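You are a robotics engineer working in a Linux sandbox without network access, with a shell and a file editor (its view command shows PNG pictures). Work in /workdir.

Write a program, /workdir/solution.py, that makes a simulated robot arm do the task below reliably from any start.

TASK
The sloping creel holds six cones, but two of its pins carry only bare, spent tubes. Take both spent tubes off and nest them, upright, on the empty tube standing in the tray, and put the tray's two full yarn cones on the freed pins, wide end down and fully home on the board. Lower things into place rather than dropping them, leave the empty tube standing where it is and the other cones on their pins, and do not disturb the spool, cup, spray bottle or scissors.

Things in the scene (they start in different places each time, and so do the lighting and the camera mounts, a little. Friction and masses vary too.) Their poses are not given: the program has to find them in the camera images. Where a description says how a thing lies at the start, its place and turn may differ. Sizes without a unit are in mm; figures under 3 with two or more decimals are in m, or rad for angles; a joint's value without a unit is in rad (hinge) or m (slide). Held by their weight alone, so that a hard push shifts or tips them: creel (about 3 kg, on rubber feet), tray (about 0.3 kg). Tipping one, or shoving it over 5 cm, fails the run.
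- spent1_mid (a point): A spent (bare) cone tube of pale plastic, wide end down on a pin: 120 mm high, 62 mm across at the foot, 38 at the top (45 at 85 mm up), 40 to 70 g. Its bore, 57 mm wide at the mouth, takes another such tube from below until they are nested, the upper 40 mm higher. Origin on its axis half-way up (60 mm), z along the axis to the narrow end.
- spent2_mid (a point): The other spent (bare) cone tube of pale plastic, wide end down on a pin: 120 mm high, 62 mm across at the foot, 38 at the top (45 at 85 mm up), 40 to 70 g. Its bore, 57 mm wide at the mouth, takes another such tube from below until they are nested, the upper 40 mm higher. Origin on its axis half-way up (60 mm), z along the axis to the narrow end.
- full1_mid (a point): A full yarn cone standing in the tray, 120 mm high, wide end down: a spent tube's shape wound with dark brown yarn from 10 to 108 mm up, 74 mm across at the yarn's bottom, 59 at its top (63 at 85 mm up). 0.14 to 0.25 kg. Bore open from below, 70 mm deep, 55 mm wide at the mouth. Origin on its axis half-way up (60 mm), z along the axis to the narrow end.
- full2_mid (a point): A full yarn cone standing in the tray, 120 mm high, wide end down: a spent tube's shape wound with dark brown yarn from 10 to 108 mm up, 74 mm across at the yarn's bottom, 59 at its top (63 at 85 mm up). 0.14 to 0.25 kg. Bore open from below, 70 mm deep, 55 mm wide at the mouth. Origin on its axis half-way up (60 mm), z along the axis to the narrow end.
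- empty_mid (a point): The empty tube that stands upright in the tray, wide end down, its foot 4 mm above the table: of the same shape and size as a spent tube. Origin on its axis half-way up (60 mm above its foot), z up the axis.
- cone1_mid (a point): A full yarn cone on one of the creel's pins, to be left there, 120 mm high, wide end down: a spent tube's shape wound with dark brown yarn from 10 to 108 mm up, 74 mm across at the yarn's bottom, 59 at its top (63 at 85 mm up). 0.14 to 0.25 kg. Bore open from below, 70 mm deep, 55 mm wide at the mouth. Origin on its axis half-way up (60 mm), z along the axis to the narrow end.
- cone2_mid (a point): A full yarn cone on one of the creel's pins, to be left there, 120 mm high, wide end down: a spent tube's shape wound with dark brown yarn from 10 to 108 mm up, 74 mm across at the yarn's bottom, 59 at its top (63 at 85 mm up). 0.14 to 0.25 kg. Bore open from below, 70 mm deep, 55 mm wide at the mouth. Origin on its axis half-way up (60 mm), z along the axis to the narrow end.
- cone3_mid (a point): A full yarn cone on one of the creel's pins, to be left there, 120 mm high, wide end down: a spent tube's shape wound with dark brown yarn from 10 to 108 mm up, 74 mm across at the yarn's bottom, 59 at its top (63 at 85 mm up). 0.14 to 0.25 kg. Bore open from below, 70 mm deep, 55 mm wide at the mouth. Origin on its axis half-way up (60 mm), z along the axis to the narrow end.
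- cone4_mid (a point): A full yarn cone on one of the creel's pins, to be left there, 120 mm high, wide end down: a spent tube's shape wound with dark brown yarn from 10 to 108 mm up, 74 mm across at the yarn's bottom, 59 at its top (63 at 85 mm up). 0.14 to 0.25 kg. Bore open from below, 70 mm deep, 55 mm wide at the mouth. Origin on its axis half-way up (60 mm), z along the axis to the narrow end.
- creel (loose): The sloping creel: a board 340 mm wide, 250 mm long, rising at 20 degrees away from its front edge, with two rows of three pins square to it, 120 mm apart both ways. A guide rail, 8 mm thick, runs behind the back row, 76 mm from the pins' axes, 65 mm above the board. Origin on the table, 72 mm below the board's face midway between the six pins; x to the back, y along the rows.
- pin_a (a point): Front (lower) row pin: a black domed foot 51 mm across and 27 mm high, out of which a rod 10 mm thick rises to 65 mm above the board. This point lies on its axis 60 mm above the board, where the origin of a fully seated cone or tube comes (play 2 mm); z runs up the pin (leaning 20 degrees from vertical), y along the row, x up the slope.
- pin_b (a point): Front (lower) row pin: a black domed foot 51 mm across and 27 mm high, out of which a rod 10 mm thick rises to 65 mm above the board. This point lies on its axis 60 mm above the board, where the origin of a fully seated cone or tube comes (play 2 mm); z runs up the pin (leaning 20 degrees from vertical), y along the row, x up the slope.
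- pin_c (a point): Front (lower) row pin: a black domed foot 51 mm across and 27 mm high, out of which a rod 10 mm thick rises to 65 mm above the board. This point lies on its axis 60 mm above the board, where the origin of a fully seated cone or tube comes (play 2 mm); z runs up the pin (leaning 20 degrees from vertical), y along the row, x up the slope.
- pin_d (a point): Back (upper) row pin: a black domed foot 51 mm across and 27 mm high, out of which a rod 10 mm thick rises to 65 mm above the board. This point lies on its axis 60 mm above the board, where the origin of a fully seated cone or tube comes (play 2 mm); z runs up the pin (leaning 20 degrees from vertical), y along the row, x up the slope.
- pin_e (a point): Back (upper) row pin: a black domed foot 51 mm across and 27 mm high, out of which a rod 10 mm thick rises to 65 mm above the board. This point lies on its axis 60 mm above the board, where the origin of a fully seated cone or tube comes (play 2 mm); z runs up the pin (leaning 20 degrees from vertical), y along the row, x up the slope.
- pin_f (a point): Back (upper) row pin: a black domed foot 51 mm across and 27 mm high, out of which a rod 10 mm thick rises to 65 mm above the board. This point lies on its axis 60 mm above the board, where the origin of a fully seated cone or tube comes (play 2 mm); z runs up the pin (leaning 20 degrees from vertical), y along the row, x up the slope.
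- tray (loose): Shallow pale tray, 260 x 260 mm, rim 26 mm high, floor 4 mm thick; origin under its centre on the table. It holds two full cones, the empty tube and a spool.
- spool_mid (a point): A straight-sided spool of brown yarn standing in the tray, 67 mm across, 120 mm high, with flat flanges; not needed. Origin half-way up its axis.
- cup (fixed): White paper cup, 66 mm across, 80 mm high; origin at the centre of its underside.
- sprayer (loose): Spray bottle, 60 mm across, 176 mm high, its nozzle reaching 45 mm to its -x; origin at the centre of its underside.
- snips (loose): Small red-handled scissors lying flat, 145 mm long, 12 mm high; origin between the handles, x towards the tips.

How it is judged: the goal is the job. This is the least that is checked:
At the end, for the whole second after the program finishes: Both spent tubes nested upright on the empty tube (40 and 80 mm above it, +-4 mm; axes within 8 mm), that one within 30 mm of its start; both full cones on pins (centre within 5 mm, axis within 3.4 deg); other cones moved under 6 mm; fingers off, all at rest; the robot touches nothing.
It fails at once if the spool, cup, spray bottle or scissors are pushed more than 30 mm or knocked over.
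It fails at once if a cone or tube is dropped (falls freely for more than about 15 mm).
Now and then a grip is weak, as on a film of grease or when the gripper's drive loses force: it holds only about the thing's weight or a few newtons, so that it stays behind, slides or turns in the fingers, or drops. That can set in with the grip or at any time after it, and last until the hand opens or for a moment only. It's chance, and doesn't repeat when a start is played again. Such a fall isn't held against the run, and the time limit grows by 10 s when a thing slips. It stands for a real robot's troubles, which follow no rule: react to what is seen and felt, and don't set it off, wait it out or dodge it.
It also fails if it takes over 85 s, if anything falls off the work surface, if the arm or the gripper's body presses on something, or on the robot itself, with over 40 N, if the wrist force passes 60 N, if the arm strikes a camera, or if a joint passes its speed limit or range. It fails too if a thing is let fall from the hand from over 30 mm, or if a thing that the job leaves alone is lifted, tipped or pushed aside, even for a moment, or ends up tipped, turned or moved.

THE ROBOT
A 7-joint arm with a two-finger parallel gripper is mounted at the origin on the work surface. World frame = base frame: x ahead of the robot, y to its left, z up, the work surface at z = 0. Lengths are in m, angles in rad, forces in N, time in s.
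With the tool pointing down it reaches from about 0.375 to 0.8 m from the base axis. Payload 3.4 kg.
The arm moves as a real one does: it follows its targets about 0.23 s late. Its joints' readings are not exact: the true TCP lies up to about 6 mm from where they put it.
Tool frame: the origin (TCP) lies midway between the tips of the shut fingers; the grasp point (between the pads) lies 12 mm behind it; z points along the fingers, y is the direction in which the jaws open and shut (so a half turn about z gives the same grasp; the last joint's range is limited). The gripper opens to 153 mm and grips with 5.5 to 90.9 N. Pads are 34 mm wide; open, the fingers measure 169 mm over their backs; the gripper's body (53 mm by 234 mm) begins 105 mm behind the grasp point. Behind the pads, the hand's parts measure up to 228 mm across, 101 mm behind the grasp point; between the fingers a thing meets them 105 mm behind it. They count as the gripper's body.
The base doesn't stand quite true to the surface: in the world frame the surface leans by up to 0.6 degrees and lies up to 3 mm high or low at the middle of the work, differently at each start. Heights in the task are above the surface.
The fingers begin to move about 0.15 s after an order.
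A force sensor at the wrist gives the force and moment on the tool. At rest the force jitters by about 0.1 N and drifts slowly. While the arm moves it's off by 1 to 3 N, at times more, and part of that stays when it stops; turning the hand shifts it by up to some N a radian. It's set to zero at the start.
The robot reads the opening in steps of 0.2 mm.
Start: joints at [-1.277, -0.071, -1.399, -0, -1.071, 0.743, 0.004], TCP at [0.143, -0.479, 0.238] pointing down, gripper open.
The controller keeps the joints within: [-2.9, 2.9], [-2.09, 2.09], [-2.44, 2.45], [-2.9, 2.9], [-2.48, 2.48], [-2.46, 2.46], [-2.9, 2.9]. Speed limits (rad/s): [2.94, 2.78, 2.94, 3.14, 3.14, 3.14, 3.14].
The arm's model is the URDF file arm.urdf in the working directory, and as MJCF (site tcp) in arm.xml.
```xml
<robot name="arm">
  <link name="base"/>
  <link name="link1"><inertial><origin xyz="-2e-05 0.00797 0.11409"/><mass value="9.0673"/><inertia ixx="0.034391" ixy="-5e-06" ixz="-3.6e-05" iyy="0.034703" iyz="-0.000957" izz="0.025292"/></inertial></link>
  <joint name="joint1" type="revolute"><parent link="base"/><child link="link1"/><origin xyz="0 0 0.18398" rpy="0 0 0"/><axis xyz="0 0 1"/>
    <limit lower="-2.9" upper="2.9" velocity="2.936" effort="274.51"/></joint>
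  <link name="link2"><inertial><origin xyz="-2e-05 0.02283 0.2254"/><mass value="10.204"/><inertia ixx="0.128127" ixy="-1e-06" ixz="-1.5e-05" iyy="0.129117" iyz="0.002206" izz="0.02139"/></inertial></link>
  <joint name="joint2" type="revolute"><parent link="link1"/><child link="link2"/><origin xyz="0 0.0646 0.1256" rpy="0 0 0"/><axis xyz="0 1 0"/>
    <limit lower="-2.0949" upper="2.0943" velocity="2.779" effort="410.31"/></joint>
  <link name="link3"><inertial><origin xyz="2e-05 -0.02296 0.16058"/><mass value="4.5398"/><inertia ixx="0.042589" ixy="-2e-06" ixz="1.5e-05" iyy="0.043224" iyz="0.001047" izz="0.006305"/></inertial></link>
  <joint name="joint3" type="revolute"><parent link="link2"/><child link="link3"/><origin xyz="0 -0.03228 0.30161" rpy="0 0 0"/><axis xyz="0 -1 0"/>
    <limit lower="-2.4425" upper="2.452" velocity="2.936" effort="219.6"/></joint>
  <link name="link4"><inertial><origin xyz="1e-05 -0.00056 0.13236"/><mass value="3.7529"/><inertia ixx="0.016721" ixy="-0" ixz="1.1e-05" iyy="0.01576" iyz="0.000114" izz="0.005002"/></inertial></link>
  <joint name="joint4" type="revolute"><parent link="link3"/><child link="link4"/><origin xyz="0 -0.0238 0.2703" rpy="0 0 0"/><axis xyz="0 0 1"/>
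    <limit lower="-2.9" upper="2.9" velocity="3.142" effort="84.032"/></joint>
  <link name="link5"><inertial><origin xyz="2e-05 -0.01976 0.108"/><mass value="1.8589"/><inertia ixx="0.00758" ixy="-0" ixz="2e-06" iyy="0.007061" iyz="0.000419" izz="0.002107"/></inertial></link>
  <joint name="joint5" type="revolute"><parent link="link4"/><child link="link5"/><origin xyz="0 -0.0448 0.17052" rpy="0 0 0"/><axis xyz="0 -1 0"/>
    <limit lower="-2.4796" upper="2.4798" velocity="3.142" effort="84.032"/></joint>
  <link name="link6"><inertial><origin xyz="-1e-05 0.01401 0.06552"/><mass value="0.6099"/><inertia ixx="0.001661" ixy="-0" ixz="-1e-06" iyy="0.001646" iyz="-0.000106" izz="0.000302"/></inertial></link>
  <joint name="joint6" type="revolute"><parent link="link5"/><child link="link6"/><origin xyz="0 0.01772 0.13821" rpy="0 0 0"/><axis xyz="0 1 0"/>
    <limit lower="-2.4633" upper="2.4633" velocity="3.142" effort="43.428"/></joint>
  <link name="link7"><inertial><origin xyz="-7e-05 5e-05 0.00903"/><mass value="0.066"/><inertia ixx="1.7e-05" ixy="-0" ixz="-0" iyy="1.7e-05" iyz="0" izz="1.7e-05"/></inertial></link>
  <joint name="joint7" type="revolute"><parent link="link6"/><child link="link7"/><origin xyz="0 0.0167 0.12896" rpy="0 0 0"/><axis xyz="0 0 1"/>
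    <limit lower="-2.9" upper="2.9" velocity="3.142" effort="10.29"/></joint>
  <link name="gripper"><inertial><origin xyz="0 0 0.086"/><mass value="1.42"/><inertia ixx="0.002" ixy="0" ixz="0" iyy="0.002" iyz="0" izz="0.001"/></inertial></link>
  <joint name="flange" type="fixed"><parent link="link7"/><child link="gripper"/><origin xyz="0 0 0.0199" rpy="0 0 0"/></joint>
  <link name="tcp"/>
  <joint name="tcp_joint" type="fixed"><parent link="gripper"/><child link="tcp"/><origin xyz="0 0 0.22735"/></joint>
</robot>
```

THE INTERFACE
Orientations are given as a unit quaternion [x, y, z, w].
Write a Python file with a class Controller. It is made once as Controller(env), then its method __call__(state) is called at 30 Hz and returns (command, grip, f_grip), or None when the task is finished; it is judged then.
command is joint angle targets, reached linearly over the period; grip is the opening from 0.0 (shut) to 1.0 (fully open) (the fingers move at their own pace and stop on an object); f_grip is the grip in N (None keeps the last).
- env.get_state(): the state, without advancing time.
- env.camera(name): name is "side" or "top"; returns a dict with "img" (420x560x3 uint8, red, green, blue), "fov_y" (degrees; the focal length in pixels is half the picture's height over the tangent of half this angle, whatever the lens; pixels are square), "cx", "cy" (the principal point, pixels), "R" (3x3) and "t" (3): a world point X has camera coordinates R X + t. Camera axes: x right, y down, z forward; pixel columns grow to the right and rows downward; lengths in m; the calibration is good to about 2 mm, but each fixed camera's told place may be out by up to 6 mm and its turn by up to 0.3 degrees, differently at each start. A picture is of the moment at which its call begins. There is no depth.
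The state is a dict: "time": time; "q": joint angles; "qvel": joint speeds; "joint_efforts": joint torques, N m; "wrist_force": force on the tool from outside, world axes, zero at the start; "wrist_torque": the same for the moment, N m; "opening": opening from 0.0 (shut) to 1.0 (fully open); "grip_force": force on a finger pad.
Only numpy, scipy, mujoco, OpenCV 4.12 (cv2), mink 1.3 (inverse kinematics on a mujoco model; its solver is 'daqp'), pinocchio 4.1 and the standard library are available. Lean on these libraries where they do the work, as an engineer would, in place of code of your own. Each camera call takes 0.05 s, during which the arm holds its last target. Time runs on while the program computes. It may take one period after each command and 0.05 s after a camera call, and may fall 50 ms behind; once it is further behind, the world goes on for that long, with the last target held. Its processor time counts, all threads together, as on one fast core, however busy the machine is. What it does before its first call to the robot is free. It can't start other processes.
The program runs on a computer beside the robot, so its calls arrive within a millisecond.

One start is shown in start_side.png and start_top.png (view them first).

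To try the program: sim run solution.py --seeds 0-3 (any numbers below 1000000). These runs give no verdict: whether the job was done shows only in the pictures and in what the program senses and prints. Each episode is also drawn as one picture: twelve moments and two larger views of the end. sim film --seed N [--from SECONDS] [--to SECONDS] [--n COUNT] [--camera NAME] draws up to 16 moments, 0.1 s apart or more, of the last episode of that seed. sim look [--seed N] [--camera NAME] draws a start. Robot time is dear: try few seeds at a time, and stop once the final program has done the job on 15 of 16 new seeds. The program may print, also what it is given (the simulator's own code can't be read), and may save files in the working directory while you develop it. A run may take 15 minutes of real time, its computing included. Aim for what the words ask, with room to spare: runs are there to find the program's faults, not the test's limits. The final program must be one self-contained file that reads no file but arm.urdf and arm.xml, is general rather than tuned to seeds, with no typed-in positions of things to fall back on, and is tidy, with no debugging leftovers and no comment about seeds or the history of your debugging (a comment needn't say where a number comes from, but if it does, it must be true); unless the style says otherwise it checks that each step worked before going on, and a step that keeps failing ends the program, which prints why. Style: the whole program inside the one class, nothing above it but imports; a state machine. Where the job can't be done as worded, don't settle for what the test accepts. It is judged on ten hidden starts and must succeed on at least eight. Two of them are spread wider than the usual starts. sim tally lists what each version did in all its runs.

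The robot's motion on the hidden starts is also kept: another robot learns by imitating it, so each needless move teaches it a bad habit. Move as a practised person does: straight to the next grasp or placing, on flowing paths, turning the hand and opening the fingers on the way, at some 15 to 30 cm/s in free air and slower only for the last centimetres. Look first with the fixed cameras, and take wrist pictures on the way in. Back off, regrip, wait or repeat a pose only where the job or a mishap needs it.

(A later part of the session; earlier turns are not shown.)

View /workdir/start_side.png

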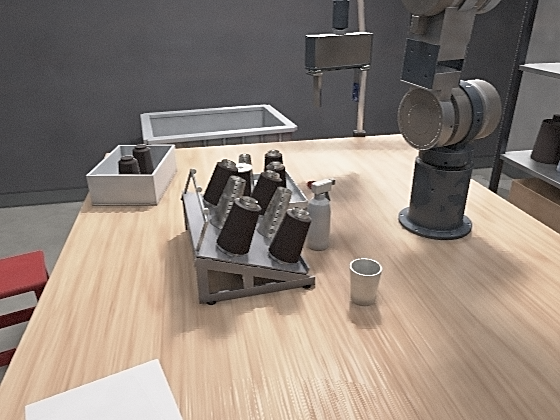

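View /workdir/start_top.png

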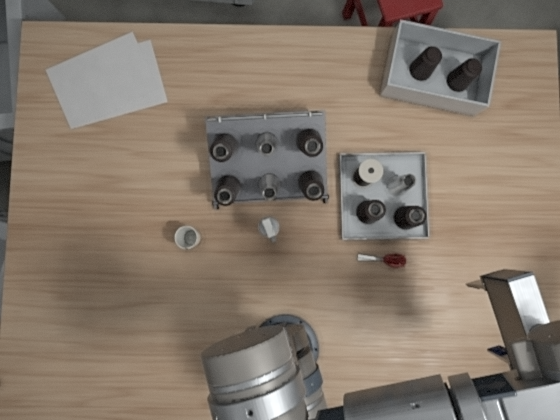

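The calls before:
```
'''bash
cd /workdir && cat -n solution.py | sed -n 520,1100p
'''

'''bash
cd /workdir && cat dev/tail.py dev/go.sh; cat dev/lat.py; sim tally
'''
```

```text
   520	                heading = job.place_heading = across(bearing(spot) + skew, sign, spot)
   521	                job.target = (self._lying_place(thing.kind, spot, bearing(spot) + skew) if slant == 90
   522	                              else self._thing(thing.kind, self.LOOSE, spot))
   523	                if (roomy(job.target, sign * np.radians(50), heading, 0.025)
   524	                        and roomy(job.target, job.lean, heading, 0.025)
   525	                        and self._reachable([pick, self._pose_on(job.target, job.grip, job.lean, heading)])):
   526	                    return True
   527	        return False
   528	
   529	    # ------------------------------------------------------------------- paths
   530	
   531	    def _plan_reach(self):
   532	        job = self.job
   533	        thing = job.thing
   534	        if not (self._choose_grip if thing.lying is None else self._choose_righting)(job):
   535	            return False
   536	        entry = Record(axis=self._approach(thing), length=0.06 if job.lean else self.HEIGHT - job.grip + 0.012)
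   537	        clear = self._plan(lambda: self._pose_on(thing, job.grip, job.lean, job.heading), entry,
   538	                           self._hand_points(self.OPENING[thing.kind], job.lean), self._obstacles())
   539	        self.exit = Record(axis=entry.axis, length=0.06 if thing.site < 6 or job.lean else 0.03)
   540	        return clear
   541	
   542	    def _plan_carry(self):
   543	        job = self.job
   544	        target, heading = job.target, job.heading if job.returning else job.place_heading
   545	        foot, axis = self._where(job.origin)
   546	        grasp = self._pose_on(job.origin, job.grip + job.slide, job.lean, job.heading)
   547	        held = np.vstack([foot] + [self._circle(foot, axis, height, self._girth(target.kind, height) / 2, 10)
   548	                                   for height in (0.0, 0.1)])
   549	        points = np.vstack([self._hand_points(job.width, job.lean), (held - grasp[:3]) @ self._rotations(grasp)[0]])
   550	        length = 0.11 if target.site == self.empty.site else 0.08 if target.site < 6 else 0.045
   551	        return self._plan(lambda: self._pose_on(target, job.grip + job.slide, job.lean, heading),
   552	                          Record(axis=self._approach(target), length=length), points,
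   553	                          self._obstacles(lambda t: t is job.thing), seat=True)
   554	
   555	    def _arches(self, start, out, end, back):
   556	        """Ways up, across and down with rounded corners, the quickest first."""
   557	        u = np.linspace(0, 1, 13)[:, None]
   558	        rises = (0.03, 0.05, 0.075, 0.10, 0.13, 0.16, 0.19, 0.22, 0.26)
   559	        options = []
   560	        for rise, fall, sweep in product(rises if out.any() else [0.0], rises[:7], (0.05, 0.10, 0.20)):
   561	            a, b = start[:3] + rise * out, end[:3] + fall * back
   562	            span = np.linalg.norm(b - a) + 1e-6
   563	            sweep = min(sweep, 0.48 * span)
   564	            cost = span + sum(leg - 0.38 * min(leg, sweep) + 0.002 / min(leg, sweep) for leg in (rise, fall) if leg)
   565	            options.append((cost, a, b, sweep * (b - a) / span))
   566	        for _, a, b, leg in sorted(options, key=itemgetter(0)):
   567	            line = np.vstack([(1 - u) ** 2 * start[:3] + 2 * u * (1 - u) * a + u ** 2 * (a + leg),
   568	                              a + leg + u[1:-1] * (b - a - 2 * leg),
   569	                              (1 - u) ** 2 * (b - leg) + 2 * u * (1 - u) * b + u ** 2 * end[:3]])
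   570	            if np.linalg.norm(b - a) > 0.3:
   571	                middle, across = (a + b) / 2 * [1, 1, 0], self._run(line[:, :2])[:, None]
   572	                across /= across[-1]
   573	                line += 4 * across * (1 - across) * middle * max(0.0, self.NEAREST / np.linalg.norm(middle) - 1)
   574	            run = self._run(line)
   575	            turned = np.minimum(run / run[-1] / 0.95, 1)[:, None]
   576	            yield np.c_[line, start[3:] + turned ** 2 * (3 - 2 * turned) * (end[3:] - start[3:])]
   577	
   578	    @staticmethod
   579	    def _run(line):
   580	        return np.r_[0, np.cumsum(np.linalg.norm(np.diff(line, axis=0), axis=1) + 1e-9)]
   581	
   582	    def _clear_arch(self, start, out, end, back, points, obstacles, margin):
   583	        """The quickest arch that keeps its distance, or else the roomiest; and whether that is clear."""
   584	        ends = self._clearance(np.array([start, end]), points, obstacles) - 0.003
   585	        best = (-np.inf, None)
   586	        for arch in self._arches(start, out, end, back):
   587	            away = [np.linalg.norm(arch[:, :3] - pose[:3], axis=1)[:, None] for pose in (start, end)]
   588	            needed = np.minimum(margin, np.minimum(ends[0] + 0.06 * away[0], ends[1] + 0.06 * away[1]))
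   589	            gaps = self._clearance(arch, points, obstacles)
   590	            spare = (gaps - needed).min()
   591	            if spare >= 0:
   592	                return arch, True
   593	            best = max(best, (spare, arch, (gaps > np.minimum(needed, 0.004)).all()), key=itemgetter(0))
   594	        return best[1:]
   595	
   596	    def _plan(self, goal, entry=None, points=None, obstacles=None, seat=False):
   597	        """Plan a path to goal(), which may yet move a little, and return whether it is clear.
   598	
   599	        The path leaves along self.exit and arrives along entry; to seat a thing it creeps on past the goal.
   600	        """
   601	        start, end = self.pose.copy(), goal()
   602	        corners, clear = np.array([start, end]), True
   603	        beyond = 0.025 if seat else 0.0
   604	        if entry:
   605	            out, back = np.r_[self.exit.axis, 0, 0, 0], np.r_[entry.axis, 0, 0, 0]
   606	            above = (start - end) @ back
   607	            aside = (start - end - above * back) * [1, 1, 1, 0.1, 0.1, 0.1]
   608	            if np.linalg.norm(aside) < 0.01 + 0.25 * max(above - entry.length, 0):
   609	                corners = np.array([start, end + min(0.7 * above, entry.length) * back, end])
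   610	            else:
   611	                arch, clear = self._clear_arch(start + self.exit.length * out, out[:3], end + entry.length * back,
   612	                                               back[:3], points, obstacles, 0.03 if seat else 0.02)
   613	                corners = np.vstack([start, arch, end])
   614	            corners = np.vstack([corners, end - beyond * back])
   615	        run = self._run(corners[:, :3])
   616	        at, step = np.linspace(0, run[-1], int(run[-1] / 0.001) + 3, retstep=True)
   617	        poses = np.stack([np.interp(at, run, column) for column in corners.T], axis=1)
   618	        left, straight = run[-1] - beyond - at, entry.length if entry else 0.0
   619	        limit = np.full(len(at), self.SPEED)
   620	        if seat:
   621	            limit[left < straight - 0.015] = 0.11
   622	            limit = np.minimum.reduce([limit, 0.025 + 6.0 * at, np.maximum(self.CREEP, 5.0 * (left - 0.001))])
   623	        times = self._timing(poses, at, step, limit)
   624	        self.path = Record(poses=poses, times=times, clock=0.0, goal=goal, planned=end, shift=np.zeros(6),
   625	                           entry=straight, entry_time=np.interp(-straight, -left, times),
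   626	                           exit_time=np.interp(self.exit.length, at, times))
   627	        return clear
   628	
   629	    def _timing(self, poses, at, step, limit):
   630	        """Times along a path, from rest to rest, within the limits on speed, turning and acceleration."""
   631	        rate = cv2.blur(np.gradient(poses, step, axis=0), (1, 41))
   632	        bend = np.linalg.norm(np.gradient(rate[:, :3], step, axis=0), axis=1)
   633	        speed = np.minimum.reduce([limit, np.sqrt(1.5 * self.ACCEL / (bend + 1e-6)),
   634	                                   self.TURN_RATE / (np.linalg.norm(rate[:, 3:], axis=1) + 1e-6)])
   635	        speed[[0, -1]] = 0.0
   636	        ramp = speed ** 2 / (2 * self.ACCEL)
   637	        ramp = np.minimum(np.minimum.accumulate(ramp - at) + at,
   638	                          np.minimum.accumulate((ramp + 0.7 * at)[::-1])[::-1] - 0.7 * at)
   639	        speed = np.sqrt(2 * self.ACCEL * np.maximum(ramp, 0))
   640	        return np.r_[0, np.cumsum(2 * step / (speed[1:] + speed[:-1]))]
   641	
   642	    def _follow(self):
   643	        """Advance along the path, easing in whatever has been learnt since it was planned."""
   644	        path = self.path
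   645	        path.clock += self.dt if path.clock else self.PERIOD
   646	        path.shift += 0.25 * (path.goal() - path.planned - path.shift)
   647	        self.joint_error += 0.25 * (self.estimate[self.JOINTS] - self.joint_error)
   648	        self.pose = np.array([np.interp(path.clock, path.times, column) for column in path.poses.T]) + path.shift
   649	
   650	    def _kinematics(self, q):
   651	        self.data.qpos[:] = q
   652	        mujoco.mj_kinematics(self.model, self.data)
   653	        site = self.data.site("tcp")
   654	        return site.xpos.copy(), site.xmat.reshape(3, 3).copy()
   655	
   656	    def _solve(self, arm, pose):
   657	        self.tool_task.set_target(mink.SE3.from_rotation_and_translation(
   658	            mink.SO3.from_matrix(self._rotations(pose)[0]), pose[:3]))
   659	        for _ in range(2):
   660	            step = mink.solve_ik(arm, [self.tool_task, self.posture_task], 1.0, "daqp",
   661	                                 damping=1e-5, limits=self.limits)
   662	            arm.integrate_inplace(step, 1.0)
   663	
   664	    def _reachable(self, poses):
   665	        """Whether the arm can go through poses from above, without a flip and clear of base and table."""
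   666	        arm, stops = mink.Configuration(self.model, self.arm.q), [self.pose]
   667	        for pose in poses:
   668	            over = pose + [0, 0, 0.15, 0, 0, 0]
   669	            stops += [over, pose, over]
   670	        for a, b in zip(stops, stops[1:]):
   671	            for pose in np.linspace(a, b, 4 + int(12 * np.linalg.norm(b - a))):
   672	                before = arm.q
   673	                self._solve(arm, pose)
   674	                wrist = np.array([arm.data.body(link).xpos for link in ("link5", "link6")])
   675	                if abs(arm.q - before).max() > 0.25 or wrist[:, 2].min() < 0.2:
   676	                    return False
   677	            if (np.linalg.norm(self.tool_task.compute_error(arm)) > 0.003
   678	                    or np.linalg.norm(wrist[:, :2], axis=1).min() < 0.24):
   679	                return False
   680	        return True
   681	
   682	    # ------------------------------------------------------------- calibration
   683	
   684	    def _camera(self, name, estimate):
   685	        """Projection matrix and position of a camera, corrected by an estimate."""
   686	        shot, error = self.shots[name], estimate[self.CAMERA[name]]
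   687	        focal = shot["img"].shape[0] / 2 / np.tan(np.radians(shot["fov_y"]) / 2)
   688	        lens = np.array([[focal, 0, shot["cx"]], [0, focal, shot["cy"]], [0, 0, 1]])
   689	        turn = np.array(shot["R"])
   690	        return Record(name=name, matrix=lens @ cv2.Rodrigues(error[3:])[0] @ turn,
   691	                      eye=error[:3] - turn.T @ shot["t"], across=turn[:2])
   692	
   693	    def _creel_frame(self, heading):
   694	        return cv2.Rodrigues(heading * self.UP)[0] @ cv2.Rodrigues(np.array([0, -self.SLOPE, 0]))[0]
   695	
   696	    def _layout(self, estimate):
   697	        """Feet and axes of the sites on the leaning table."""
   698	        rise, *tilt = estimate[self.TABLE]
   699	        x, y, heading = estimate[self.CREEL]
   700	        lean, creel = cv2.Rodrigues(np.r_[tilt, 0])[0], self._creel_frame(heading)
   701	        feet = np.vstack([self.PINS @ creel.T + [x, y, self.BOARD_HEIGHT],
   702	                          np.c_[estimate[self.SPOTS].reshape(4, 2), [self.TRAY_FLOOR] * 4]])
   703	        middle = np.r_[self.guess[self.CREEL][0], 0, 0]
   704	        return Record(feet=np.vstack([(feet - middle) @ lean.T + middle + rise * self.UP, np.zeros(3)]),
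   705	                      axes=np.array([creel[:, 2]] * 6 + [self.UP] * 5) @ lean.T, creel=lean @ creel)
   706	
   707	    def _calibrate(self):
   708	        """Fit the errors of cameras, joints and table, and the things' places, to all sightings."""
   709	        def misfit(scaled):
   710	            estimate = self.guess + scaled * self.SPREAD
   711	            layout = self._layout(estimate)
   712	            cameras = {name: self._camera(name, estimate) for name in self.shots}
   713	            errors = np.concatenate([
   714	                (self._project(cameras[s.camera], s.point(estimate, layout)) - s.pixel) / s.blur
   715	                for s in self.sightings])
   716	            return np.r_[scaled, np.sign(errors) * np.sqrt(9 * np.log1p(errors ** 2 / 9))]  # outliers count for little
   717	
   718	        start = (self.estimate - self.guess) / self.SPREAD
   719	        self.estimate = self.guess + self.SPREAD * least_squares(misfit, start, max_nfev=4, ftol=1e-2).x
   720	        self.layout = self._layout(self.estimate)
   721	
   722	    def _note_sites(self, view, sites, shift, blur):
   723	        """Record that the things on these sites were seen shifted from where they were expected."""
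   724	        def point(_, layout):
   725	            return (layout.feet[sites] + 0.08 * layout.axes[sites]).mean(0)
   726	
   727	        pixel = self._project(view, point(None, self.layout) + shift)
   728	        self.sightings.append(Record(camera=view.name, of_hand=False, point=point, pixel=pixel, blur=blur))
   729	
   730	    def _sight_cones(self, view):
   731	        """Match the yarn cones on the creel, and those in the tray, in the side picture."""
   732	        for on_creel in (True, False):
   733	            group = [t for t in self.things if t.kind == "cone" and (t.site < 6) == on_creel]
   734	            match = self._match_from_side(view, group, 0.02)
   735	            if match and match[1] > 0.25:
   736	                self._note_sites(view, [t.site for t in group], match[0], 0.4)
   737	
   738	    def _sight_hand(self, name):
   739	        """Match the hand's body in a picture taken now; the fit follows in the next period."""
   740	        if not self.calibrating:
   741	            return
   742	        q = np.array(self.env.get_state()["q"])
   743	        view = self._look(name)
   744	        error = self.estimate[self.JOINTS].copy()
   745	        tcp, tool = self._kinematics(q + error)
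   746	        if name == "side":
   747	            # The body's face plate is lighter and warmer than the frame round it.
   748	            facing = tool[:, 0] @ (view.eye - tcp) / np.linalg.norm(view.eye - tcp)
   749	            plate = np.array(list(product([0.0265 * np.sign(facing)], (-0.1105, 0.1105), (-0.124, -0.220))))
< truncated lines 231-360 >
...es its edge, moved outward."""
   880	        def contrast(margin, image):
   881	            def score(places):
   882	                inner, outer = (self._sample(view, image, self._laid(rim(m), places)) for m in (-margin, margin))
   883	                near = 0 if avoid is None else np.linalg.norm(places[:, :2] - avoid[:2], axis=1) < 0.22
   884	                return (inner - outer).mean(1) - near
   885	            return score
   886	
   887	        rough, _ = self._search(contrast(0.018, cv2.GaussianBlur(grey, (0, 0), 2)),
   888	                                (0.55, 0, 0), (0.26, 0.52, swing), (0.02, 0.02, 0.13), 1)
   889	        return self._search(contrast(0.006, grey), rough, (0.021, 0.021, 0.14), (0.007, 0.007, 0.035))
   890	
   891	    def _find_upright(self, view, kind, foot, axis, reach, taken=()):
   892	        """Foot and quality of the best match from above for a thing standing within reach of a place."""
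   893	        def ring(height, radius):
   894	            return self._outline(view, self._circle(foot, axis, height, radius), 20)
   895	
   896	        body = self._outline(view, self._solid(foot, axis, self.SHAPES[kind]), 36)
   897	        if kind == "cone":
   898	            terms = [(0.7, view.light, body, 0.25, True), (-0.3, view.light, ring(0.12, 0.020), 0.25, True)]
   899	        elif kind == "spool":
   900	            terms = [(-0.5, view.light, ring(0.12, 0.0335), 0.1, True),
   901	                     (0.5, view.light, ring(0.12, 0.008), 0.25, True)]
   902	        else:
   903	            # A tube's bore is dark; its body is warmer than tray and board but greyer than wood.
   904	            on_wood = foot[2] < 0.02 and not self._in_tray(foot)
   905	            terms = [(0.35, view.light, ring(0.117, 0.0125), 0.25, True),
   906	                     (0.3, view.light, ring(0.118, 0.0155), 0.25, True),
   907	                     (0.35, view.tint, body, 0.06, True) if on_wood else (-0.35, view.tint, body, 0.012, True)]
   908	        shift, quality = self._match(view, terms, np.eye(3)[:2], reach, min(0.004, reach / 3),
   909	                                     [other - foot for other in taken])
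   910	        if reach > 0.02 and quality > 0:
   911	            return self._find_upright(view, kind, foot + shift, axis, 0.004)
   912	        return foot + shift, quality
   913	
   914	    def _find_lying(self, view, kind, middle, heading, reach):
   915	        """Quality, middle, heading and place of the best match for a thing lying with this heading."""
   916	        body = self._outline(view, self._solid(*self._where(self._lying_place(kind, middle, heading)),
   917	                                               self.SHAPES[kind]), 40)
   918	        if kind == "cone":
   919	            terms = [(1.0, view.light, body, 0.2, True)]
   920	        else:
   921	            terms = [(0.4, view.light, body, 0.08, False), (0.6, view.tint, body, 0.04, False)]
   922	        shift, quality = self._match(view, terms, np.eye(3)[:2], reach, min(0.005, reach / 3))
   923	        return quality, middle + shift, heading, self._lying_place(kind, middle + shift, heading)
   924	
   925	    def _match_from_side(self, view, cones, reach):
   926	        """Shift and quality of a group of yarn cones in the side picture; None if too little of them shows."""
   927	        points, normals = [], []
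   928	        for cone in cones:
   929	            foot, axis = self._where(cone)
   930	            cover = np.zeros(view.lum.shape, np.uint8)
   931	            for other in self.things:
   932	                if np.linalg.norm(self._where(other)[0] - view.eye) < np.linalg.norm(foot - view.eye):
   933	                    for shape in (self.SHAPES[other.kind], self.NECK):
   934	                        self._paint(view, cover, self._solid(*self._where(other), shape, 0.002))
   935	            neck, into_yarn = self._outline(view, self._solid(foot, axis, self.NECK), 20)
   936	            below = (into_yarn[:, 1] > 0.3) & (self._sample(view, cover, neck) == 0)
   937	            self._paint(view, cover, self._solid(foot, axis, self.NECK, 0.002))
   938	            yarn, outward = self._outline(view, self._solid(foot, axis, self.SHAPES["cone"], -0.0015), 70)
   939	            shown = self._sample(view, cover, yarn) == 0
   940	            points += [neck[below], yarn[shown]]
   941	            normals += [-into_yarn[below], outward[shown]]
   942	        edge = np.vstack(points), np.vstack(normals)
   943	        if len(edge[0]) < 20 * len(cones):
   944	            return None
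   945	        return self._match(view, [(1.0, view.light, edge, 0.2, True)], view.across, reach, 0.002)
   946	
   947	    def _greyness(self, view):
   948	        """How much less warm than the table's wood each pixel is."""
   949	        return np.median(self._sample(view, view.warm, self._rectangle(0.25, 0.45, 40) + [0.5, 0, 0])) - view.warm
   950	
   951	    def _read_scene(self, view):
   952	        """Find everything in the top picture; return what is wrong, if anything."""
   953	        def board(margin):
   954	            edge = self._rectangle(0.125 + margin, 0.17 + margin) + self.BOARD_CENTRE
   955	            return edge @ self._creel_frame(0.0).T + self.BOARD_HEIGHT * self.UP
   956	
   957	        def rim(margin):
   958	            return self._rectangle(0.13 + margin, 0.13 + margin) + 0.02 * self.UP
   959	
   960	        grey = np.clip((self._greyness(view) - 0.08) / 0.2, 0, 1).astype(np.float32)
   961	        creel, creel_quality = self._find_slab(view, grey, board, 0.65)
   962	        tray, tray_quality = self._find_slab(view, grey, rim, np.pi / 4, creel)
   963	        if min(creel_quality, tray_quality) < 0.35:
   964	            return "the creel or the tray is not to be seen"
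   965	        corners = np.array([[1, 1, 0], [1, -1, 0], [-1, -1, 0], [-1, 1, 0]]) * 0.13 + 0.022 * self.UP
   966	        self.rim = self._laid(corners, tray[None])[0]
   967	
   968	        self.guess[self.CREEL] = creel
   969	        layout = self._layout(self.guess)
   970	        found = [self._find_upright(view, "cone", foot, axis, 0.012)
   971	                 for foot, axis in zip(layout.feet[:6], layout.axes)]
   972	        bare = np.argsort([quality for _, quality in found])[:2]
   973	        self.things = [self._thing("tube" if pin in bare else "cone", pin, wanted=pin in bare) for pin in range(6)]
   974	        for kind in ("spool", "cone", "cone", "tube"):
   975	            found.append(self._find_upright(view, kind, np.r_[tray[:2], self.TRAY_FLOOR], self.UP, 0.112,
   976	                                            [foot for foot, _ in found[6:]]))
   977	            self.things.append(self._thing(kind, len(self.things), wanted=kind == "cone"))
   978	        self.empty = self.things[-1]
   979	        self.guess[self.SPOTS] = np.concatenate([foot[:2] for foot, _ in found[6:]])
   980	        self.estimate = self.guess.copy()
   981	        self.layout = self._layout(self.estimate)
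   982	        for thing, (foot, quality) in zip(self.things, found):
   983	            if thing.site not in bare:
   984	                if quality < self.LEAST_MATCH[thing.kind]:
   985	                    return f"a {thing.kind} is not to be seen"
   986	                self._note_sites(view, [thing.site], foot - self._where(thing)[0], 0.2)
   987	
   988	        # Any other grey blob is the cup or the spray bottle.
   989	        known = np.zeros(grey.shape, np.uint8)
   990	        self._paint(view, known, self._laid(board(0.012), creel[None])[0])
   991	        self._paint(view, known, self._laid(rim(0.012), tray[None])[0])
   992	        for thing in self.things:
   993	            self._paint(view, known, self._solid(*self._where(thing), self.SHAPES[thing.kind], 0.008))
   994	        rest = cv2.morphologyEx(((grey > 0.3) & (known == 0)).astype(np.uint8), cv2.MORPH_OPEN, np.ones((7, 7)))
   995	        _, _, stats, centres = cv2.connectedComponentsWithStats(rest)
   996	        feet = [self._unproject(view, centre, 0.10) * [1, 1, 0]
   997	                for area, centre in zip(stats[:, cv2.CC_STAT_AREA], centres) if 100 < area < 1500]
   998	        self.bystanders = [self._bystander(view, foot) for foot in feet if 0.15 < foot[0] < 0.9]
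   999	        return None
  1000	
  1001	    def _bystander(self, view, foot):
  1002	        """An obstacle as low as the cup if the cup's thin bright rim shows, else as tall as the bottle."""
  1003	        inner, outer = (self._outline(view, self._circle(foot, self.UP, self.CUP_HEIGHT, radius), 30)
  1004	                        for radius in (0.029, 0.035))
  1005	        terms = [(0.5, view.light, inner, 0.05, True), (-0.5, view.light, outer, 0.05, True)]
  1006	        shift, quality = self._match(view, terms, np.eye(3)[:2], 0.021, 0.003)
  1007	        if quality > 0.45:
  1008	            return np.r_[foot + shift, self.UP, self.CUP_HEIGHT, 0.035]
  1009	        return np.r_[foot, self.UP, self.SPRAYER_HEIGHT, 0.04]
  1010	
  1011	    def _offset_seen(self, view, place, reach):
  1012	        """How far from a place its kind of thing is seen from above; None if none is within reach."""
  1013	        foot, axis = self._where(place)
  1014	        others = [self._where(t)[0] for t in self.things if t.site != place.site and not t.wanted]
  1015	        found, quality = self._find_upright(view, place.kind, foot, axis, reach, others)
  1016	        return found - foot if quality > self.LEAST_MATCH[place.kind] else None
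  1017	
  1018	    def _is_at(self, view, place):
  1019	        offset = self._offset_seen(view, place, 0.015)
  1020	        return offset is not None and np.linalg.norm(offset) < 0.006
  1021	
  1022	    def _inspect_from_above(self):
  1023	        """Check the things put in place that the arm does not hide; raise a doubt if one is not there."""
  1024	        view = self._look("top")
  1025	        self._kinematics(self.arm.q)
  1026	        joints = [self.data.body(link).xpos for link in ("link3", "link5", "link6", "link7")] + [self.tcp]
  1027	        arm = [(point, 0.12) for a, b in zip(joints, joints[1:]) for point in np.linspace(a, b, 5)]
  1028	        for thing in [t for t in self.things if t.kind == "cone"] + self._stack()[-1:]:
  1029	            foot, axis = self._where(thing)
  1030	            if thing.placed and not self._hidden(view, np.array([foot + self.HEIGHT * axis]), arm)[0]:
  1031	                thing.seen = self._is_at(view, thing)
  1032	                self.doubt = self.doubt or not thing.seen
  1033	
  1034	    def _inspect_from_side(self):
  1035	        """Check the cone under the hand, which the top camera cannot see, against those left on their pins."""
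  1036	        thing = min((t for t in self.things if t.placed), key=lambda t: np.linalg.norm(self._where(t)[0] - self.tcp))
  1037	        if thing.kind == "cone":
  1038	            view = self._look("side")
  1039	            own = self._match_from_side(view, [thing], 0.012)
  1040	            rest = self._match_from_side(view, [t for t in self.things if t.site < 6 and not t.wanted], 0.012)
  1041	            if own and rest and (own[1] < 0.15 or np.linalg.norm(own[0] - rest[0]) > 0.006):
  1042	                self.doubt = True
  1043	
  1044	    def _read_changes(self, view):
  1045	        """Bring the things' places up to date after a mishap; return what is wrong, if anything."""
  1046	        for thing in [t for t in self.things if t.site != self.empty.site and (t.wanted or t.site >= 6)]:
  1047	            if thing.site < 6 and thing.kind == "tube":
  1048	                here = self._tube_on_pin(view, thing.site)
  1049	            else:
  1050	                offset = None if thing.lying is not None else self._offset_seen(view, thing, 0.015)
  1051	                here = offset is not None
  1052	                if here and (thing.site >= 6 or np.linalg.norm(offset) > 0.006):
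  1053	                    thing.offset, thing.placed = thing.offset + offset, False
  1054	            if thing.wanted and not here and not self._find_stray(view, thing):
  1055	                return f"a {thing.kind} has fallen where it cannot be made out"
  1056	        stack = self._stack()
  1057	        offset = self._offset_seen(view, stack[-1], 0.02)
  1058	        if offset is None:
  1059	            return "the tubes in the tray have been knocked from their place"
  1060	        if np.linalg.norm(offset) > 0.003:
  1061	            for tube in stack:
  1062	                tube.offset = tube.offset + offset
  1063	        return None
  1064	
  1065	    def _tube_on_pin(self, view, pin):
  1066	        """Whether a pin looks as it did at the start, when it carried a spent tube."""
  1067	        shape = list(product((0.0, 0.04, 0.08, 0.12), (0.005, 0.011, 0.017)))
  1068	        points = self._solid(self.layout.feet[pin], self.layout.axes[pin], shape)
  1069	        return np.corrcoef(*(self._sample(view, v.lum, points) for v in (view, self.first_view)))[0, 1] > 0.6
  1070	
  1071	    def _find_stray(self, view, thing):
  1072	        """Look for a fallen thing on the pins, on the table and on the stack; return whether it is found."""
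  1073	        self._settle(thing, self._thing(thing.kind, self.LOOSE))
  1074	        for pin in self._free_pins():
  1075	            place = self._thing(thing.kind, pin)
  1076	            if (self._tube_on_pin(view, pin) if thing.kind == "tube"
  1077	                    else self._offset_seen(view, place, 0.015) is not None):
  1078	                self._settle(thing, place, placed=thing.kind == "cone" and self._is_at(view, place))
  1079	                return True
  1080	        quality, place = self._find_loose(self._new_edges(view), thing.kind)
  1081	        if quality > 0.42:
  1082	            self._settle(thing, place)
  1083	        elif thing.kind == "tube" and self._stack_has_grown(view):
  1084	            self._settle(thing, self._next_nest(), placed=True)
  1085	        else:
  1086	            return False
  1087	        return True
  1088	
  1089	    def _stack_has_grown(self, view):
  1090	        """Whether a tube lost over the stack has come down on it."""
  1091	        if np.linalg.norm((self.lost_at - self._where(self.empty)[0])[:2]) > 0.04:
  1092	            return False
  1093	        offsets = [self._offset_seen(view, place, 0.02) for place in (self._stack()[-1], self._next_nest())]
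  1094	        same, higher = (np.inf if offset is None else np.linalg.norm(offset) for offset in offsets)
  1095	        return higher < same
  1096	
  1097	    def _new_edges(self, view):
  1098	        """The view with only those edges left that are new since the start and belong to nothing known."""
  1099	        ground = np.zeros(view.lum.shape, np.uint8)
  1100	        self._paint(view, ground, self._rectangle(0.38, 0.70) + [0.59, 0, 0])
```

```text


import pickle as _pk
_Base = Controller
class _Env:
    def __init__(s, env): s.env=env; s.pics=[]
    def get_state(s): return s.env.get_state()
    def camera(s,n):
        st=s.env.get_state(); c=s.env.camera(n); s.pics.append((n,st,c)); return c
class Controller(_Base):
    def __init__(s, env):
        super().__init__(_Env(env)); s.log=[]; s.marks=[]; s.msg=[]; s.tag='%06d'%np.random.default_rng().integers(1e6); print('TAG',s.tag)
    def _enter(s, st):
        n=st.__name__[1:] if st else 'done'; s.marks.append((s.now,n)); j=s.job
        if n=='carry': s.msg.append(f'{s.now:.1f} {j.thing.kind}@{j.thing.site} w={j.width*1e3:.1f} grip={j.grip*1e3:.1f} hd={np.degrees(s.pose[5]):.0f}')
        elif n=='release': s.msg.append(f'gap={(s.tcp-s.path.goal()[:3])@s._approach(j.target)*1e3:.1f} slide={j.slide*1e3:.1f} hd={np.degrees(s.pose[5]):.0f}\n')
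        elif n not in('choose','reach','close','lower','withdraw'): s.msg.append(f'[{n} {s.now:.1f}]')
        super()._enter(st)
    def _match(s,*a):
        r=super()._match(*a)
        if abs(a[2][1,2])>1e-6 and s.now>0: s.msg.append('m(%.0f,%.2f)'%(np.linalg.norm(r[0])*1e3,r[1]) if s.state!=s._withdraw else f'side({np.round(r[0]*1e3,1)},{r[1]:.2f})')
        return r
    def _offset_seen(s,v,p,r):
        o=super()._offset_seen(v,p,r); q=s._find_upright(v,p.kind,*s._where(p),r)[1]
        s.msg.append(f'see({p.kind}@{p.site},{-1 if o is None else np.linalg.norm(o)*1e3:.1f},{q:.2f})'); return o
    def _find_stray(s,v,t):
        r=super()._find_stray(v,t); s.msg.append(f'stray({r},{t.site},{np.round(t.offset*1e3)},{None if t.lying is None else np.round(t.lying,2)})'); return r
    def _plan(s,*a,**k):
        r=super()._plan(*a,**k)
        if not r: s.msg.append('NOTCLEAR')
        return r
    def __call__(s, st):
        try: r=super().__call__(st)
        except Exception:
            import traceback; traceback.print_exc(); print(traceback.format_exc()); r=None
        if r is not None and INJECT: r=s.inject(r)
        if r is not None: s.log.append((st,r,s.pose.copy(),s.tcp.copy()))
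        if r is None or (st['time']>84 and len(s.log)%30==0) or np.linalg.norm(st['wrist_force'])>35 or len(s.log)%150==0:
            if r is None: s.env.camera('top'); s.env.camera('side'); print(' '.join(s.msg))
            _pk.dump(dict(log=s.log,marks=s.marks,pics=s.env.pics,est=s.estimate,guess=s.guess,msg=s.msg,things=getattr(s,'things',0)),open(f'/workdir/data/run_{s.tag}.pkl','wb'))
        return r
    def inject(s,r):
        if not hasattr(s,'inj'):
            g=np.random.default_rng(); s.inj=dict(n=int(g.choice(INJECT['n'])),u=g.uniform(*INJECT['u']),t=None)
        i=s.inj
        if i['t'] is None and s.state in (s._carry,s._lower) and sum(t.placed for t in s.things)==i['n'] and s.path.clock>i['u']*s.path.entry_time:
            i['t']=s.now; s.msg.append(f"INJECT {s.now:.1f} u={i['u']:.2f} at {np.round(s.tcp*1e3)}")
        if i['t'] is not None and s.now<i['t']+.3: s.hold=s.now+.25; return r[0],(s.job.width+.012)/s.STROKE,r[2]
        return r
#!/bin/bash
cd /workdir; cat solution.py dev/tail.py > dev/logged.py; echo "INJECT=${2:-None}" >> dev/logged.py
sim run dev/logged.py --seeds $1 > /tmp/out.txt 2>&1
python3 - <<'P'
import re,os
t=open('/tmp/out.txt').read()
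for s,h in re.findall(r'seed (\d+):.*?TAG (\w+)',t,re.S):
    if os.path.exists(f'data/run_{h}.pkl'): os.rename(f'data/run_{h}.pkl',f'data/r{s}.pkl')
P
grep -v -e TAG -e printed: -e '^\s*$' /tmp/out.txt | sed 's/peaks (.*limit)://'
from tb import *
for sd in sys.argv[1:]:
    D=pickle.load(open(f'data/r{sd}.pkl','rb')); P=D['pics']; e=Env(); e.c={'top':P[0][2],'side':P[1][2]}; c=Controller(e); c._read_scene(c._look('top'))
    c.estimate=D['est']; c.layout=c._layout(c.estimate); R=c.layout.creel; log=D['log']; t=np.array([l[0]['time'] for l in log]); out=[]
    for tr,n in D['marks']:
        i=np.searchsorted(t,tr-1e-6)
        if n=='release' and np.hypot(*log[i][2][3:5])>.2:
            X=np.array([l[3] for l in log[i-60:i+1]]); g=(X-X[-1])@R[:,2]; k=i-60+np.argmax(g<.03)
            T0=np.median([l[0]['wrist_torque'] for l in log[k-4:k+1]],0); j=i-60+np.argmax(g<.001)
            pin=np.argmin(np.linalg.norm(c.layout.feet[:6]-X[-1],axis=1))
            F=[(np.cross(R[:,2],np.array(log[m][0]['wrist_torque'])-T0)/.3@R)[:2].round(1).tolist() for m in(j-4,j,i)]
            seen=[]
            for nm,st,sh in P:
                if nm=='top' and st['time']>tr+1:
                    e.c['top']=sh; o=c._find_upright(c._look('top'),'cone',c.layout.feet[pin],R[:,2],.012); seen.append((o[1],np.round((o[0]-c.layout.feet[pin])[:2]*1e3,1).tolist()))
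            b=max(seen); out.append(f"pin{pin} F{F} at{((X[-1]-c.layout.feet[pin])@R*1e3).round(1)[:2]} seen {b[1] if b[0]>.45 else '-'}")
    print(sd,' | '.join(out))
version 1, dev/capture.py: 16 runs, on seeds 0-15; peak wrist force 0 N, highest fall 0 mm, largest shift of a thing to be left alone 0 mm
version 2, dev/probe.py: 2 runs, on seeds 0-1; peak wrist force 1 N, highest fall 0 mm, largest shift of a thing to be left alone 0 mm
version 3, dev/logged.py: 3 runs, on seeds 0-2; peak wrist force 20 N, highest fall 0 mm, largest shift of a thing to be left alone 4 mm
version 4, dev/logged.py: 8 runs, on seeds 3-10; peak wrist force 20 N, highest fall 1 mm, largest shift of a thing to be left alone 5 mm
version 5, dev/logged.py: 4 runs, on seeds 11-14; peak wrist force 12 N, highest fall 186 mm, largest shift of a thing to be left alone 9 mm
version 6, dev/logged.py: 4 runs, on seeds 15-18; peak wrist force 15 N, highest fall 195 mm, largest shift of a thing to be left alone 5 mm
version 7, dev/logged.py: 1 runs, on seeds 11; peak wrist force 41 N, highest fall 49 mm, largest shift of a thing to be left alone 10 mm
version 8, dev/logged.py: 1 runs, on seeds 13; peak wrist force 16 N, highest fall 184 mm, largest shift of a thing to be left alone 1 mm
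version 9, dev/logged.py: 1 runs, on seeds 18; peak wrist force 18 N, highest fall 128 mm, largest shift of a thing to be left alone 2 mm
version 10, dev/logged.py: 8 runs, on seeds 20-27; peak wrist force 42 N, highest fall 1 mm, largest shift of a thing to be left alone 3 mm
The program as it stands hasn't run.
```

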